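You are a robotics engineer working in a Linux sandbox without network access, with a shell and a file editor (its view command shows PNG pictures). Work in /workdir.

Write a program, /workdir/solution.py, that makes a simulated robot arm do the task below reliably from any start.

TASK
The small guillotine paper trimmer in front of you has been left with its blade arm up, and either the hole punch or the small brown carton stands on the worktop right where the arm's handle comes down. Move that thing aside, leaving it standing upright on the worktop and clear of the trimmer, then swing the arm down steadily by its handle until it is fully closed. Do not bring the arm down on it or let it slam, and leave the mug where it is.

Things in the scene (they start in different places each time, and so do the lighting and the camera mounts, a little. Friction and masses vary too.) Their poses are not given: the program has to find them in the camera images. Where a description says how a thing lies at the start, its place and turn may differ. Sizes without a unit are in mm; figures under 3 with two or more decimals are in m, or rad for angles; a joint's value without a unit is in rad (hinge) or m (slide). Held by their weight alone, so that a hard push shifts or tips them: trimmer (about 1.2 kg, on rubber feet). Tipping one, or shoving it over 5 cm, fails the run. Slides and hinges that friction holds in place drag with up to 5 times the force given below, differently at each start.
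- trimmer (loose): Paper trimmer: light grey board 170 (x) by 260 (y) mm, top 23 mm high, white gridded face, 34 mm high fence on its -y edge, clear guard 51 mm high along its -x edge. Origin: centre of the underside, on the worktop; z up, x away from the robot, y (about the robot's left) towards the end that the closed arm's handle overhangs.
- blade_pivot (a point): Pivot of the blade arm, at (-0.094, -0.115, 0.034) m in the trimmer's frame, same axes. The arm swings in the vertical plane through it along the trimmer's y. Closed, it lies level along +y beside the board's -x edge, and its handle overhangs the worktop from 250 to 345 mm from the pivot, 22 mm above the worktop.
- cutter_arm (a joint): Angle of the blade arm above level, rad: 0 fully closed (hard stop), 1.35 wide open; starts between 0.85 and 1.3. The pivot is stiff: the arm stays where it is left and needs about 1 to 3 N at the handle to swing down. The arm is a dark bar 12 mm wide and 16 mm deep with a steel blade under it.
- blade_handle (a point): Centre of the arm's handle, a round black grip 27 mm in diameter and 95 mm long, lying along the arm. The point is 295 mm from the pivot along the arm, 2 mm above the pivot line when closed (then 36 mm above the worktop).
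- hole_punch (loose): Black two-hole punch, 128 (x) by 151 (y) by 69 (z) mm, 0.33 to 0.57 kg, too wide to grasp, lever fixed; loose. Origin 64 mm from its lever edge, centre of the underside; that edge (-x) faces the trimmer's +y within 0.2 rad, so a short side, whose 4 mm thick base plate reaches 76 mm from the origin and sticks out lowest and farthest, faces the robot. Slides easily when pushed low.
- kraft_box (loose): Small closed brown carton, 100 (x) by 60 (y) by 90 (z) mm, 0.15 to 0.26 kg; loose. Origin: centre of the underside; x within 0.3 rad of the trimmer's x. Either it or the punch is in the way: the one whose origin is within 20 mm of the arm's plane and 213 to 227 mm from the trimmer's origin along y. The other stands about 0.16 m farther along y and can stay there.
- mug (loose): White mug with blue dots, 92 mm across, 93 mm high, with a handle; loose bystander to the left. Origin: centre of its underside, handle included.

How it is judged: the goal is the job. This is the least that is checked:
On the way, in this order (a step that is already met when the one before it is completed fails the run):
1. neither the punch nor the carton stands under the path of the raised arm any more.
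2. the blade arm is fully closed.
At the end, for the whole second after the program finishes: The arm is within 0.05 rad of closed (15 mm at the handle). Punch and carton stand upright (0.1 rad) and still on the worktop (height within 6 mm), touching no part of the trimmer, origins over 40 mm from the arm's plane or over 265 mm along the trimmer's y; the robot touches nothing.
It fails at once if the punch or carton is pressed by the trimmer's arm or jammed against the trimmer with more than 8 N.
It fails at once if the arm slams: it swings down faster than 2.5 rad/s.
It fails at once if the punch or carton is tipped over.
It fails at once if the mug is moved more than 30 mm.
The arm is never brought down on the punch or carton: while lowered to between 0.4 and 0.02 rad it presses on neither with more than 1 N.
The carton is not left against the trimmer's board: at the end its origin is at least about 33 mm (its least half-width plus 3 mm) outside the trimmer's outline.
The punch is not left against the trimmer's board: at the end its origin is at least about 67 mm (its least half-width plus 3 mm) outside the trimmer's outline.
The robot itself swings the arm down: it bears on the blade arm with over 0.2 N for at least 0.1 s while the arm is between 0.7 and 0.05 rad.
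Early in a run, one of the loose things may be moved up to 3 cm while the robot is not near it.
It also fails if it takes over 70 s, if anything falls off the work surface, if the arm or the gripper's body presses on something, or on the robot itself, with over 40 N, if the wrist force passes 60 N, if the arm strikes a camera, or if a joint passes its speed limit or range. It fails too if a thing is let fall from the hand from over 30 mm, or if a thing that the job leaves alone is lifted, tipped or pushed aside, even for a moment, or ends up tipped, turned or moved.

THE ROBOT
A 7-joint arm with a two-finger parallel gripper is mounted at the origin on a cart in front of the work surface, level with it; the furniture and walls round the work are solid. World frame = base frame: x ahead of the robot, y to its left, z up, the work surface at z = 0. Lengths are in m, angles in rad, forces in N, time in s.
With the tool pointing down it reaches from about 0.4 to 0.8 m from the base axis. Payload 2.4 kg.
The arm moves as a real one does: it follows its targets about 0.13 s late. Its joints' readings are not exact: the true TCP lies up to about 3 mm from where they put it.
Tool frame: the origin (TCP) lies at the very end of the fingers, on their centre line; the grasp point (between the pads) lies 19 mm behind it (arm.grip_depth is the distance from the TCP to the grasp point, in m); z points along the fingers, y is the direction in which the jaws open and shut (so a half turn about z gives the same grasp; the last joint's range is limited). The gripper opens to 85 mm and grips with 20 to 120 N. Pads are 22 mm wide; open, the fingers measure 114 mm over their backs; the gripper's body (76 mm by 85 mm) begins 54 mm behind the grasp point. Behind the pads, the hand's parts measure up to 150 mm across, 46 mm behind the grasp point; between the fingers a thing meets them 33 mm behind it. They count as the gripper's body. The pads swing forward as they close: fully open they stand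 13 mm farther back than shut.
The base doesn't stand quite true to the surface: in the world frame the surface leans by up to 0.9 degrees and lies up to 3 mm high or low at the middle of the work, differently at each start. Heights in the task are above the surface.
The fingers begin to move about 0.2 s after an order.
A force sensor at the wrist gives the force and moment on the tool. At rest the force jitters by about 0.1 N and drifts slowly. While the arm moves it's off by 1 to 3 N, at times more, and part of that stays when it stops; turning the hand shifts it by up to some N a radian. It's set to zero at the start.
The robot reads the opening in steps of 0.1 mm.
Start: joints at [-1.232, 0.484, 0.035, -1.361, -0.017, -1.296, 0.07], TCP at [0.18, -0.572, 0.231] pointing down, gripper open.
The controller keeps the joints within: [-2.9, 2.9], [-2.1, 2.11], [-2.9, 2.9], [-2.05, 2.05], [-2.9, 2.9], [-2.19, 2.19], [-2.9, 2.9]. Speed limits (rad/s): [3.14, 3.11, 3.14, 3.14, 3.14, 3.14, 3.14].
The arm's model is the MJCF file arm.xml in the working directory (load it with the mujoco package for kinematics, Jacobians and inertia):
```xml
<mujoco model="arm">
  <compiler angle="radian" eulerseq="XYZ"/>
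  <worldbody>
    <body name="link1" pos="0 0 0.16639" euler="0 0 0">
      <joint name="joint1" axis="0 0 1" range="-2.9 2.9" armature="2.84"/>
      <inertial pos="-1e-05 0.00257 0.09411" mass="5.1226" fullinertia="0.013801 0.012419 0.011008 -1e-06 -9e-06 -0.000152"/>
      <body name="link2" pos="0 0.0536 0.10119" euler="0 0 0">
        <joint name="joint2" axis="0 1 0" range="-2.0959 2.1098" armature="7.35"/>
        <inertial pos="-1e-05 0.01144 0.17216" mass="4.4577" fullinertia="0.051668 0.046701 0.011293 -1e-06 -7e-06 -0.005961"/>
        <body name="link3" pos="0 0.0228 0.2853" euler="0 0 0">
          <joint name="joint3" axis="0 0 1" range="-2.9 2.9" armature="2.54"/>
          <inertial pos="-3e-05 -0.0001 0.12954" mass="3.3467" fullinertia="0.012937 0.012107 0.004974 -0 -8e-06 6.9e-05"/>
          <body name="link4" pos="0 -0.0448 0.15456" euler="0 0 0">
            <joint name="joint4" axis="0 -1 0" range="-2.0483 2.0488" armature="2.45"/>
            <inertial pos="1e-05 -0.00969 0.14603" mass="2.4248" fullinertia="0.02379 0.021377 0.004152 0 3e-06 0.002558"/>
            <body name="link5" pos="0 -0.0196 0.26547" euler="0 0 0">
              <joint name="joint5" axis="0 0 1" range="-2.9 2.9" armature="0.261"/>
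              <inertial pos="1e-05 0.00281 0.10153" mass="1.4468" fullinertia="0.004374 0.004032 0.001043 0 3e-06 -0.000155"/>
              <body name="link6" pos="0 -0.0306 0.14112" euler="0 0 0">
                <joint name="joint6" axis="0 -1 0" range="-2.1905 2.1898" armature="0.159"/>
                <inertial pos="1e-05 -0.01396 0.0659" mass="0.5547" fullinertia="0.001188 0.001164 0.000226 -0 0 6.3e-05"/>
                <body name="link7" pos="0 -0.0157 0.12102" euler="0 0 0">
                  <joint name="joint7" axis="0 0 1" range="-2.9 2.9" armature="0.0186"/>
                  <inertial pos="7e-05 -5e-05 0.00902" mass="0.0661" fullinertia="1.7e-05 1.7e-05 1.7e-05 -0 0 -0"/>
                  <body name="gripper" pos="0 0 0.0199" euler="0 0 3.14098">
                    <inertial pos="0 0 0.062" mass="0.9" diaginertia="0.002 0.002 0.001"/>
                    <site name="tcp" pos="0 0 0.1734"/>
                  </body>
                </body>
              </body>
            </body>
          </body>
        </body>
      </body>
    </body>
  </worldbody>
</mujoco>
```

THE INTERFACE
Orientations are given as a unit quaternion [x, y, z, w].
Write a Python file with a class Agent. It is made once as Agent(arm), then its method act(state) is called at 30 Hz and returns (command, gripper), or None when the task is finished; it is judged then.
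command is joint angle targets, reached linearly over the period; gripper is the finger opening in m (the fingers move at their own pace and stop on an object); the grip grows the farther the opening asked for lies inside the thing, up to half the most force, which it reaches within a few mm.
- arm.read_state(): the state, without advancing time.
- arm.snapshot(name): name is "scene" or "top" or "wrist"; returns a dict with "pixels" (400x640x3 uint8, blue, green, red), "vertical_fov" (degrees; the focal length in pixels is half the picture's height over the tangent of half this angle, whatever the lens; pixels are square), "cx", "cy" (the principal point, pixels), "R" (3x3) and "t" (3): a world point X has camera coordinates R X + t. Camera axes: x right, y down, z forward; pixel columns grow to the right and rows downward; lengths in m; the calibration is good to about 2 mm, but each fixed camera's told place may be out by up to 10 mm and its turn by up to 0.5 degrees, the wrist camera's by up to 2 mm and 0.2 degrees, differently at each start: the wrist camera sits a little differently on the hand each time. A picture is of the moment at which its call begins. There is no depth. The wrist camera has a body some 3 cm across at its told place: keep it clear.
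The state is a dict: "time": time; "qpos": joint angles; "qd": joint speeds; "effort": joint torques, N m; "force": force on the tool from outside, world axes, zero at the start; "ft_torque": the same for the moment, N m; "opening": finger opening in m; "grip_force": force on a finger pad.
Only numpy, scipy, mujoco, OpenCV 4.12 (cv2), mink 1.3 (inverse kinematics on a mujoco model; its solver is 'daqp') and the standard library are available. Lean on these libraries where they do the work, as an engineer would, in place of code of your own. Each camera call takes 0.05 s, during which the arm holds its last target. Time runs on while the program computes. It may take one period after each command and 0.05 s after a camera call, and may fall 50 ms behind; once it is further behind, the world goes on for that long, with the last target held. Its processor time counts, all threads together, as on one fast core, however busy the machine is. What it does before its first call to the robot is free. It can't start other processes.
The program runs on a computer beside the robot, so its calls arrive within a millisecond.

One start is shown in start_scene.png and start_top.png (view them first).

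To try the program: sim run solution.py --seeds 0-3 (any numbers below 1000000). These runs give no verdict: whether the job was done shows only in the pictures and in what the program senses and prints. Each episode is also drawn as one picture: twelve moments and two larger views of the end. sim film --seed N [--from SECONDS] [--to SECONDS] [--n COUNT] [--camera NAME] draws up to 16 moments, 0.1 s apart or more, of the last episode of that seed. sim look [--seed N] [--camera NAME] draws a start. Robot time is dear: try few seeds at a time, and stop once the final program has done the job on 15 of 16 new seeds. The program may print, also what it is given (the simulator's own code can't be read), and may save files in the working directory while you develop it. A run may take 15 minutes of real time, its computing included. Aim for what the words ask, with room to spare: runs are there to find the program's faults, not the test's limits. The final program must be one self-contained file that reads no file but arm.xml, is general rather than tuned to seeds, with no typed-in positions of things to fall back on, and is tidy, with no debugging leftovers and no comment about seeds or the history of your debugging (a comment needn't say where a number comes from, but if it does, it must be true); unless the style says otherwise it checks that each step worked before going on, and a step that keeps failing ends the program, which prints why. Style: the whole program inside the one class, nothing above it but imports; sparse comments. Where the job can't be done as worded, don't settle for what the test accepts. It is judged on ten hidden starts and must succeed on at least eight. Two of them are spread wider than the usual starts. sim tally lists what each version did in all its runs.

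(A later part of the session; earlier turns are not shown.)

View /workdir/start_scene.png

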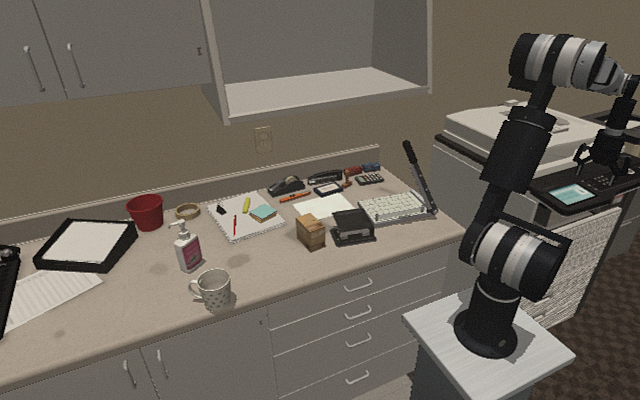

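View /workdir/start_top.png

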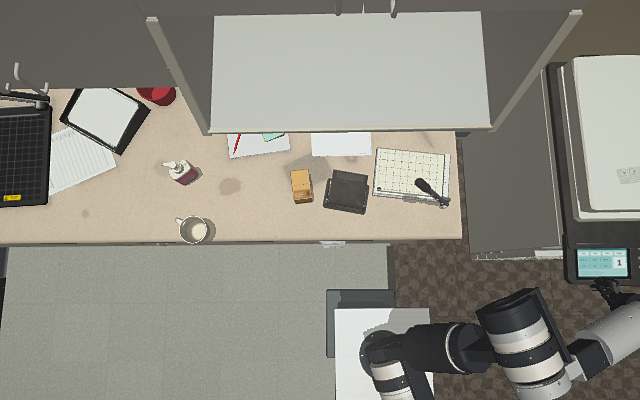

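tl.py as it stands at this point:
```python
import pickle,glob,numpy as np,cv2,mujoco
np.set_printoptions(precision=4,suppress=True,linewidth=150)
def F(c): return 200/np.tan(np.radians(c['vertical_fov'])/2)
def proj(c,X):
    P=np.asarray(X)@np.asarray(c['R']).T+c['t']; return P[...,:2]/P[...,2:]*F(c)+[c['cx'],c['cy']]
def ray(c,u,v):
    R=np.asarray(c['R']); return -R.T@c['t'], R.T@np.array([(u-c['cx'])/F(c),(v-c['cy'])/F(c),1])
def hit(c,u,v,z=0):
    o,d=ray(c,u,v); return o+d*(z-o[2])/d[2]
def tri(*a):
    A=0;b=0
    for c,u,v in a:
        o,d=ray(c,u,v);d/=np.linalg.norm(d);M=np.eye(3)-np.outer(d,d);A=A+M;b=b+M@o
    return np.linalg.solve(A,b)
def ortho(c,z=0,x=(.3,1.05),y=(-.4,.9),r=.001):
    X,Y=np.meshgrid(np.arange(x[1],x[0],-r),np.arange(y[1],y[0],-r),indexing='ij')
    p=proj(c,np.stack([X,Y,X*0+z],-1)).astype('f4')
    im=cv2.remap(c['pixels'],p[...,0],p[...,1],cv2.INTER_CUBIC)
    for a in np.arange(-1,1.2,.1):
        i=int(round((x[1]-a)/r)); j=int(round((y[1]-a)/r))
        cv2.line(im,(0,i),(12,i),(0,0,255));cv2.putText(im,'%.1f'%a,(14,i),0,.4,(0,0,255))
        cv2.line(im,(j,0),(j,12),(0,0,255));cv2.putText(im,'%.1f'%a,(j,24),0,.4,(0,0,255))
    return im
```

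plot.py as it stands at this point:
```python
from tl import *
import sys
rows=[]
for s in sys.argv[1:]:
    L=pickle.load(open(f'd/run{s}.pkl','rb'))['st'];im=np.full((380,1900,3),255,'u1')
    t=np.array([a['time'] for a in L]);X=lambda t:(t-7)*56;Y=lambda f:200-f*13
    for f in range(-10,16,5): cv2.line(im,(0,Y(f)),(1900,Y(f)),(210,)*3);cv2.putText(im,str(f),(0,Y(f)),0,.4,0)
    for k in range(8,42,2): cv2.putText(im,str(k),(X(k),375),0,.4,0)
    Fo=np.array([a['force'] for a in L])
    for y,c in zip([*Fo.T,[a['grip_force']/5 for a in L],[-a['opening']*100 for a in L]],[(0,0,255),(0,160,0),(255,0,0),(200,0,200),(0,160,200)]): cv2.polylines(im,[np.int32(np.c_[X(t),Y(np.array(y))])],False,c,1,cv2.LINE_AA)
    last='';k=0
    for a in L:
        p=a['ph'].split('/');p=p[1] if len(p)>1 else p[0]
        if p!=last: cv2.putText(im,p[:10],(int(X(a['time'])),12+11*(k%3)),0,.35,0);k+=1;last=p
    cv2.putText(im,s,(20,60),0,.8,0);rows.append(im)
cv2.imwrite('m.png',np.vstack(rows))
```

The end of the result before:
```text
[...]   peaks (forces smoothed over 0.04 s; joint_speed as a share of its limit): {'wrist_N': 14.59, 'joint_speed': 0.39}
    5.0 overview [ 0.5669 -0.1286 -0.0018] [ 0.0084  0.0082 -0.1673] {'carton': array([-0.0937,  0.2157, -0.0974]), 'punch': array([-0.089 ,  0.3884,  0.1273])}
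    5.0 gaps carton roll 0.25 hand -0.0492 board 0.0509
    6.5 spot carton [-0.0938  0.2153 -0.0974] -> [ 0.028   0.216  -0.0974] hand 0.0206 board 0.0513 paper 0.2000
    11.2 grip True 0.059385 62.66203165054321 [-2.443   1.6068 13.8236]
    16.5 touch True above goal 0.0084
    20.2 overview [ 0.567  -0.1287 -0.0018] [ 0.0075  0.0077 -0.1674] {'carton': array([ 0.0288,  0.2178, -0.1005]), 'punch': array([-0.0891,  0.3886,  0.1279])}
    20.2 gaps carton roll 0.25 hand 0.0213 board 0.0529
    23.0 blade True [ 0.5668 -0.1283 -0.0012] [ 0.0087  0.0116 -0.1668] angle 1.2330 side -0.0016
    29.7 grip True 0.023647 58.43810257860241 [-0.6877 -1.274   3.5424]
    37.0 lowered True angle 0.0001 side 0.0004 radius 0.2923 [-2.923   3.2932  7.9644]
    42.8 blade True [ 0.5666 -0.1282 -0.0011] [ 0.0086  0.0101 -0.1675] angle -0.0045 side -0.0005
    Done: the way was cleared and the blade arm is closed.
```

```bash
cd /workdir; cat > off4.py <<'E'
from tl import *
import sys
exec(open('solution.py').read())
class A:
    def snapshot(s,n): return s.c
class D(Agent):
    def refine(s,v,T,f,r,m,*d):
        o=super().refine(v,T,f,r,m,*d); k=d[0] if d else 'grid%d'%len(f); s.ag[k]=max(s.ag.get(k,0),o[1]); return o
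rng=np.random.default_rng(0)
def spoil(c,k):
    if not k: return c
    im=c['pixels'].astype('f4');m=np.ones((400,640),'f4')
    for _ in range(4):
        p=rng.uniform((0,0),(640,280));cv2.line(m,tuple(np.int32(p).tolist()),tuple(np.int32(p+rng.normal(0,120,2)).tolist()),rng.uniform(.6,.75),int(rng.uniform(10,70)))
    im=im*cv2.GaussianBlur(m,(0,0),.7)[...,None]*rng.uniform(.6,1.35)*rng.uniform(.9,1.1,3)+rng.normal(0,2,im.shape)
    return dict(c,pixels=np.clip(im,0,255).astype('u1'))
for s in sys.argv[1:]:
    L=pickle.load(open(f'd/run{s}.pkl','rb'));a=A();g=D(a);S=[c for c in L['shots'][1:] if c['name']=='wrist'];top=L['shots'][1]
    print('seed',s);ref={}
    for k in range(7):
        g.surface=np.eye(4);a.c=spoil(top,k);p=g.patches(g.snap('top'),'carton');o=f'top{len(p)}'
        if p: g.trimmer=g.pose((*(p[0][1]-(-.08,.3)),0))
        for i,c in enumerate(S):
            g.ag={};a.c=spoil(c,k);v=g.snap('wrist');close=v.eye[2]<.45
            T=g.find_trimmer(v,*(((.32,.4),.6) if i==0 else ((.028,.028),.1) if close else ((.16,.2),.4)))
            o+=' |'
            def cmp(n,P):
                if P is None: return ' %s-NONE'%n[0]
                r=ref.setdefault((i,n),P);e=np.hypot(*g.planar(r,P)[:2]);return ' %s-ERR%.0f'%(n[0],e*1e3) if e>.003 else ''
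            o+=cmp('t',T)
            if T is not None and not close: g.trimmer=g.surface=T
            isblade=v.eye[2]>.595 and i>0
            if i and not isblade:
                f=g.find_things(v);g.things.update(f);o+=cmp('carton',f.get('carton'))+cmp('punch',f.get('punch'));vs=[]
            if isblade:
                if S[i]['time']-S[i-1]['time']>3: vs=[]
                vs.append(v)
                if len(vs)>1:
                    r=g.find_blade(vs,g.trimmer);o+=' a%.3f'%g.angle if r else ' b-NONE'
            o+=' '+' '.join('%s%.0f'%(n[0],100*x) for n,x in g.ag.items() if n!='grid3')
        print(' ',o)
E
python off4.py 4 5 20 23 19 10
```

```text
seed 4
  top1 | g99 | g99 c100 p69 | g100 c100 p76 | g100 c96 p65 | g99 | a1.271 g99 h72 | g99 | a-0.010 g100 h99
  top1 | g99 | g99 c100 p69 | g100 c100 p65 | g100 c94 p69 | g99 | a1.272 g98 h75 | g99 | a-0.006 g99 h98
  top1 | g99 | p-NONE g99 c100 p63 | g100 c100 p65 | g99 c98 p88 | g99 | a1.271 g99 h72 | g98 | a-0.012 g100 h99
  top1 | g99 | g99 c100 p72 | p-NONE g100 c100 p65 | g100 c95 p82 | g97 | a1.271 g98 h81 | g98 | a-0.011 g100 h99
  top1 | g98 | g99 c100 p71 | p-NONE g100 c100 p65 | g100 c95 p76 | g98 | a1.271 g98 h76 | g99 | a-0.011 g100 h99
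  top1 | g99 | g99 c100 p87 | g100 c100 p75 | p-NONE g99 c94 p59 | g99 | a1.272 g99 h75 | g98 | a-0.011 g100 h99
  top1 | g99 | g98 c100 p78 | g100 c100 p65 | g100 c94 p67 | g98 | a1.272 g99 h81 | g99 | a-0.001 g100 h99
seed 5
  top1 | g100 | g100 c100 p85 | g99 c85 p72 | g100 c100 p80 | g99 | a0.976 g100 h82 | g100 | a-0.001 g100 h100
  top1 | g100 | g100 c100 p87 | g99 c81 p68 | g98 c99 p77 | g99 | a0.976 g98 h93 | g100 | a-0.001 g99 h100
  top1 | g99 | g99 c100 p95 | g99 c85 p80 | g100 c100 p79 | g99 | a0.976 g100 h80 | g100 | a0.000 g99 h100
  top1 | g99 | g100 c100 p82 | g99 c86 p67 | g100 c98 p77 | g99 | a0.976 g100 h81 | g98 | a-0.001 g99 h100
  top1 | g99 | g100 c100 p84 | g95 c85 p66 | g100 c100 p82 | g99 | a0.975 g99 h80 | t-NONE g64 | a0.011 g98 h100
  top1 | g100 | g99 c100 p84 | c-ERR8 p-NONE g99 c75 p40 | g99 c100 p76 | g97 | a0.976 g97 h91 | g98 | a-0.002 g99 h100
  top1 | g100 | g100 c100 p92 | c-ERR8 g99 c81 p69 | g99 c100 p87 | g99 | a0.976 g99 h80 | g98 | a-0.002 g99 h100
seed 20
  top1 | g99 | p-NONE g99 c100 p49 | g99 c100 p79 | g99 c99 p67 | g99 c100 p72 | g98 | a1.130 g100 h75 | g100 | a0.002 g100 h94
  top1 | g98 | p-NONE g99 c100 p45 | p-NONE g96 c100 p48 | g99 c85 p70 | g97 c100 p81 | g98 | a1.130 g98 h82 | g100 | a0.005 g99 h98
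  top1 | g99 | g99 c100 p85 | g99 c100 p80 | c-NONE p-NONE g98 c63 p65 | g98 c100 p82 | g98 | a1.131 g99 h74 | g100 | a0.003 g100 h93
  top1 | g99 | g97 c100 p82 | g98 c100 p69 | g99 c99 p66 | g99 c100 p78 | g98 | a1.129 g99 h87 | g99 | a0.003 g99 h94
  top1 | g99 | p-ERR11 g98 c100 p66 | g99 c100 p71 | p-NONE g100 c78 p65 | g98 c100 p69 | g98 | a1.130 g100 h74 | g97 | a0.008 g98 h97
  top1 | g99 | g99 c100 p87 | g99 c100 p72 | g99 c89 p66 | g99 c100 p66 | g99 | a1.129 g100 h80 | g100 | a0.002 g100 h94
  top1 | g99 | g98 c100 p83 | g99 c100 p88 | p-NONE g99 c99 p23 | g99 c100 p74 | g99 | a1.128 g99 h84 | g100 | a0.003 g100 h94
seed 23
  top1 | g99 | g100 c100 p95 | g100 c100 p66 | g100 c100 p97 | g98 | a1.147 g98 h87 | g100 | a0.007 g99 h100
  top1 | g99 | g99 c100 p76 | g100 c100 p71 | g98 c100 p96 | g98 | a1.148 g97 h79 | g99 | a0.007 g99 h99
  top1 | g98 | g100 c100 p95 | p-NONE g100 c100 p60 | g98 c99 p87 | g98 | a1.148 g98 h76 | g98 | a0.005 g98 h93
  top1 | g95 | g100 c100 p97 | g100 c100 p68 | g99 c100 p89 | g98 | a1.147 g98 h87 | g99 | a0.007 g99 h100
  top1 | g96 | g100 c100 p98 | g100 c100 p66 | g97 c98 p86 | g96 | a1.148 g99 h86 | g99 | a0.006 g99 h100
  top1 | g98 | g99 c100 p87 | g100 c100 p71 | g100 c100 p95 | g98 | a1.147 g97 h87 | g97 | a0.007 g99 h85
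  top1 | g98 | g100 c100 p93 | c-NONE g91 c14 p76 | g100 c100 p96 | g96 | a1.147 g96 h84 | g97 | a0.006 g98 h98
seed 19
  top1 | g99 | g100 c100 p90 | g100 c99 p68 | p-NONE g100 c100 p64 | g100 c100 p66 | g98 | a0.894 g99 h70 | g100 | b-NONE g100 h59 | a-0.007 g100 h61
  top1 | g99 | g100 c100 p91 | p-NONE g100 c75 p61 | p-NONE g100 c99 p64 | g100 c100 p83 | g96 | a0.895 g99 h78 | g98 | a-0.007 g99 h76 | a-0.005 g98 h71
  top1 | g99 | g100 c100 p91 | p-NONE g100 c69 p59 | g98 c100 p71 | p-NONE g100 c100 p57 | g98 | a0.894 g99 h77 | g100 | b-NONE g100 h59 | a-0.007 g99 h61
  top1 | g98 | g99 c98 p97 | g100 c86 p66 | p-NONE g99 c100 p64 | g100 c100 p70 | g97 | a0.894 g98 h72 | t-NONE g25 | b-NONE g99 | a-0.009 g99 h98
  top1 | g99 | g99 c97 p88 | p-NONE g100 c68 p60 | p-ERR9 g99 c98 p77 | g100 c100 p89 | g96 | a0.894 g99 h78 | g99 | a-0.008 g99 h98 | a-0.008 g99 h93
  top1 | g99 | g99 c100 p82 | p-NONE g100 c70 p58 | p-NONE g100 c100 p64 | p-NONE g98 c99 p57 | g98 | a0.894 g100 h74 | g97 | b-NONE g100 h0 | b-NONE g98 h0
  top1 | g99 | g100 c100 p88 | c-NONE p-NONE g100 c64 p63 | g100 c98 p79 | p-NONE g98 c100 p56 | g94 | a0.894 g99 h69 | g98 | b-NONE g99 h58 | a-0.007 g98 h61
seed 10
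  top1 | g99 | g100 c100 p71 | g100 c100 p72 | g100 c100 p73 | g99 | a1.233 g100 h98 | g99 | a-0.005 g99 h94
  top1 | g94 | g98 c100 p87 | g100 c85 p92 | g100 c99 p73 | g96 | a1.233 g100 h98 | g98 | a-0.004 g99 h92
  top1 | g99 | p-NONE g100 c100 p64 | g100 c99 p69 | g98 c99 p73 | g99 | a1.233 g100 h96 | g97 | a-0.005 g99 h90
  top1 | g98 | g99 c100 p92 | g99 c72 p74 | g100 c94 p81 | g99 | a1.232 g99 h98 | g97 | a-0.005 g99 h92
  top1 | g99 | g100 c100 p73 | g99 c85 p73 | g99 c99 p72 | g98 | a1.232 g100 h96 | g99 | a-0.006 g99 h95
  top1 | g95 | g99 c100 p92 | g99 c100 p72 | g100 c99 p90 | g100 | a1.233 g98 h95 | g99 | a-0.003 g99 h89
  top1 | g97 | g100 c100 p88 | g100 c94 p72 | g100 c98 p86 | g99 | a1.234 g100 h97 | g99 | a-0.004 g98 h90
```

```bash
cd /workdir; cat > off5.py <<'E'
from tl import *
exec(open('solution.py').read())
class A:
    def snapshot(s,n): return s.c
class D(Agent):
    def refine(s,v,T,f,r,m,*d):
        o=super().refine(v,T,f,r,m,*d)
        if d and o[1]>s.best.get(d[0],(0,))[0]: s.best[d[0]]=(o[1],o[0],d)
        return o
    def match(s,view,T,points,*a): s.pts=points; return super().match(view,T,points,*a)
tiles=[]
def draw(g,v,c,n):
    ag,T,d=g.best[n];m=g.match_outline(v,T,3,*d);P=g.project(v,T,g.pts);ctr=np.int32(P.mean(0));h=int(max(np.ptp(P,axis=0))*.6);k=240/h
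    M=np.array([[k,0,240-k*ctr[0]],[0,k,240-k*ctr[1]]]);im=cv2.warpAffine((255*(c['pixels']/255)**.55).astype('u1'),M,(480,480),flags=cv2.INTER_CUBIC)
    Z=lambda p:tuple(np.int32(M@(*p,1)).tolist())
    for p in P: cv2.circle(im,Z(p),1,(255,0,0),-1)
    p=g.project(v,T,m.points);e=m.target-(p*m.normals).sum(1)
    for a,nn,ee in zip(p,m.normals,e): cv2.line(im,Z(a),Z(a+nn*ee),(0,255,0) if abs(ee)<1.5 else (0,0,255),2)
    cv2.putText(im,'%.2f med%.1f'%(ag,np.median(e)),(5,20),0,.6,(0,0,255),2);tiles.append(im)
for s,ids,bl in ((4,(1,2,3),4),(19,(1,3,4),5),(20,(1,2,3),5),(10,(1,2,3),4)):
    L=pickle.load(open(f'd/run{s}.pkl','rb'));a=A();g=D(a);S=[c for c in L['shots'][1:] if c['name']=='wrist'];g.best={}
    a.c=S[0];g.trimmer=g.pose((.57,0,0));g.trimmer=g.surface=g.find_trimmer(g.snap('wrist'),(.3,.4),.5)
    for i in ids:
        g.best={};a.c=S[i];v=g.snap('wrist');g.things.update(g.find_things(v));draw(g,v,S[i],'punch')
    vs=[]
    for i in (bl,bl+1): a.c=S[i];vs.append(g.snap('wrist'))
    g.find_blade(vs,g.trimmer);draw(g,vs[1],S[bl+1],'handle')
cv2.imwrite('m.png',np.vstack([np.hstack(tiles[i:i+4]) for i in range(0,16,4)]))
E
python off5.py
```

View /workdir/m.png

```text
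Traceback (most recent call last):
  File "/workdir/off5.py", line 27, in <module>
    g.find_blade(vs,g.trimmer);draw(g,vs[1],S[bl+1],'handle')
    ~~~~~~~~~~~~^^^^^^^^^^^^^^
  File "<string>", line 757, in find_blade
  File "/workdir/off5.py", line 7, in refine
    o=super().refine(v,T,f,r,m,*d)
  File "<string>", line 658, in refine
  File "<string>", line 658, in <genexpr>
  File "<string>", line 626, in match_outline
  File "<string>", line 754, in hidden
KeyError: 'punch'
```

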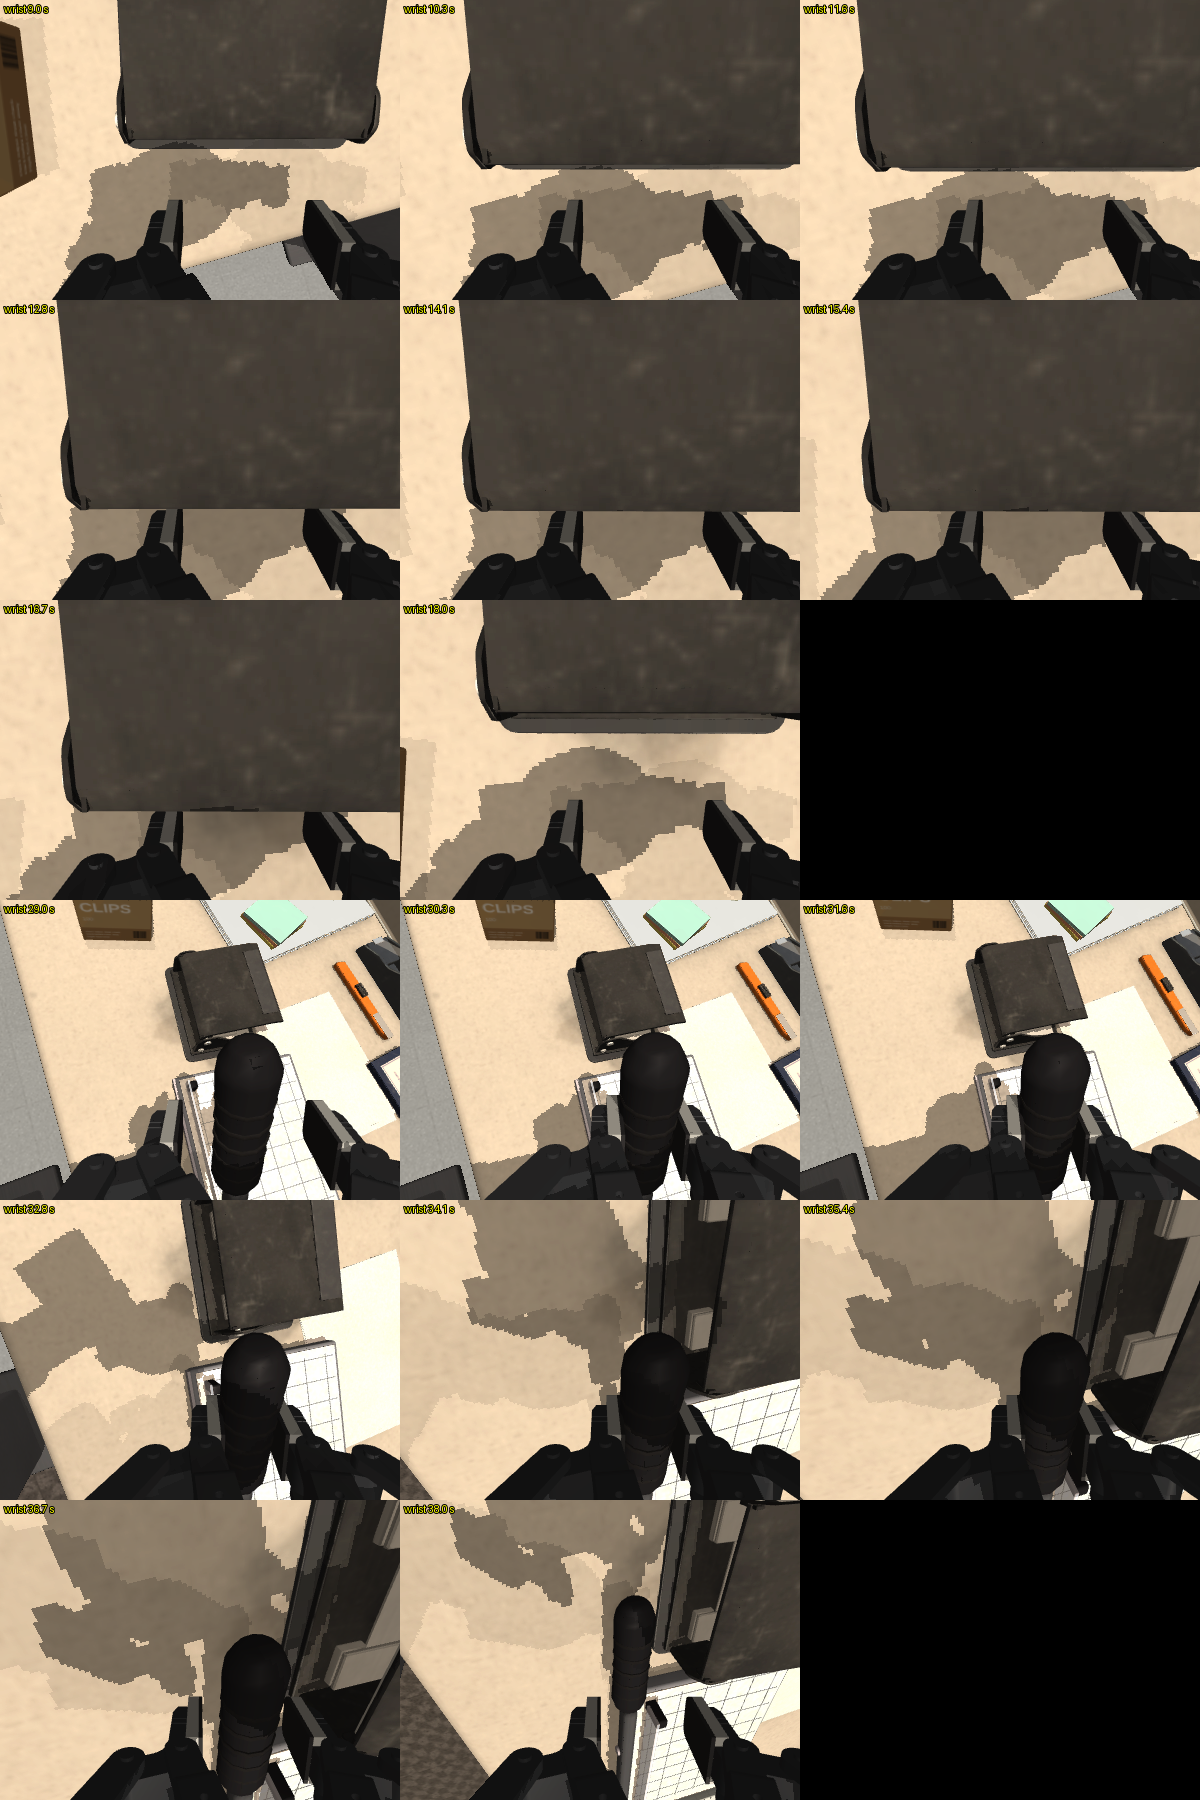

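```bash
cd /workdir; wc solution.py; sed -i "s/g.things.update(g.find_things(v));/g.find_things(v);g.things['punch']=g.best['punch'][1];/" off5.py; python off5.py
```

View /workdir/m.png

```text
  766  4229 36978 solution.py
/workdir/off5.py:13: RuntimeWarning: Mean of empty slice.
  ag,T,d=g.best[n];m=g.match_outline(v,T,3,*d);P=g.project(v,T,g.pts);ctr=np.int32(P.mean(0));h=int(max(np.ptp(P,axis=0))*.6);k=240/h
numpy/_core/_methods.py:136: RuntimeWarning: invalid value encountered in divide
  ret = um.true_divide(
/workdir/off5.py:13: RuntimeWarning: invalid value encountered in cast
  ag,T,d=g.best[n];m=g.match_outline(v,T,3,*d);P=g.project(v,T,g.pts);ctr=np.int32(P.mean(0));h=int(max(np.ptp(P,axis=0))*.6);k=240/h
Traceback (most recent call last):
  File "/workdir/off5.py", line 24, in <module>
    g.best={};a.c=S[i];v=g.snap('wrist');g.find_things(v);g.things['punch']=g.best['punch'][1];draw(g,v,S[i],'punch')
                                                                                               ~~~~^^^^^^^^^^^^^^^^^^
  File "/workdir/off5.py", line 13, in draw
    ag,T,d=g.best[n];m=g.match_outline(v,T,3,*d);P=g.project(v,T,g.pts);ctr=np.int32(P.mean(0));h=int(max(np.ptp(P,axis=0))*.6);k=240/h
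                                                                                                          ~~~~~~^^^^^^^^^^
ValueError: zero-size array to reduction operation maximum which has no identity
```

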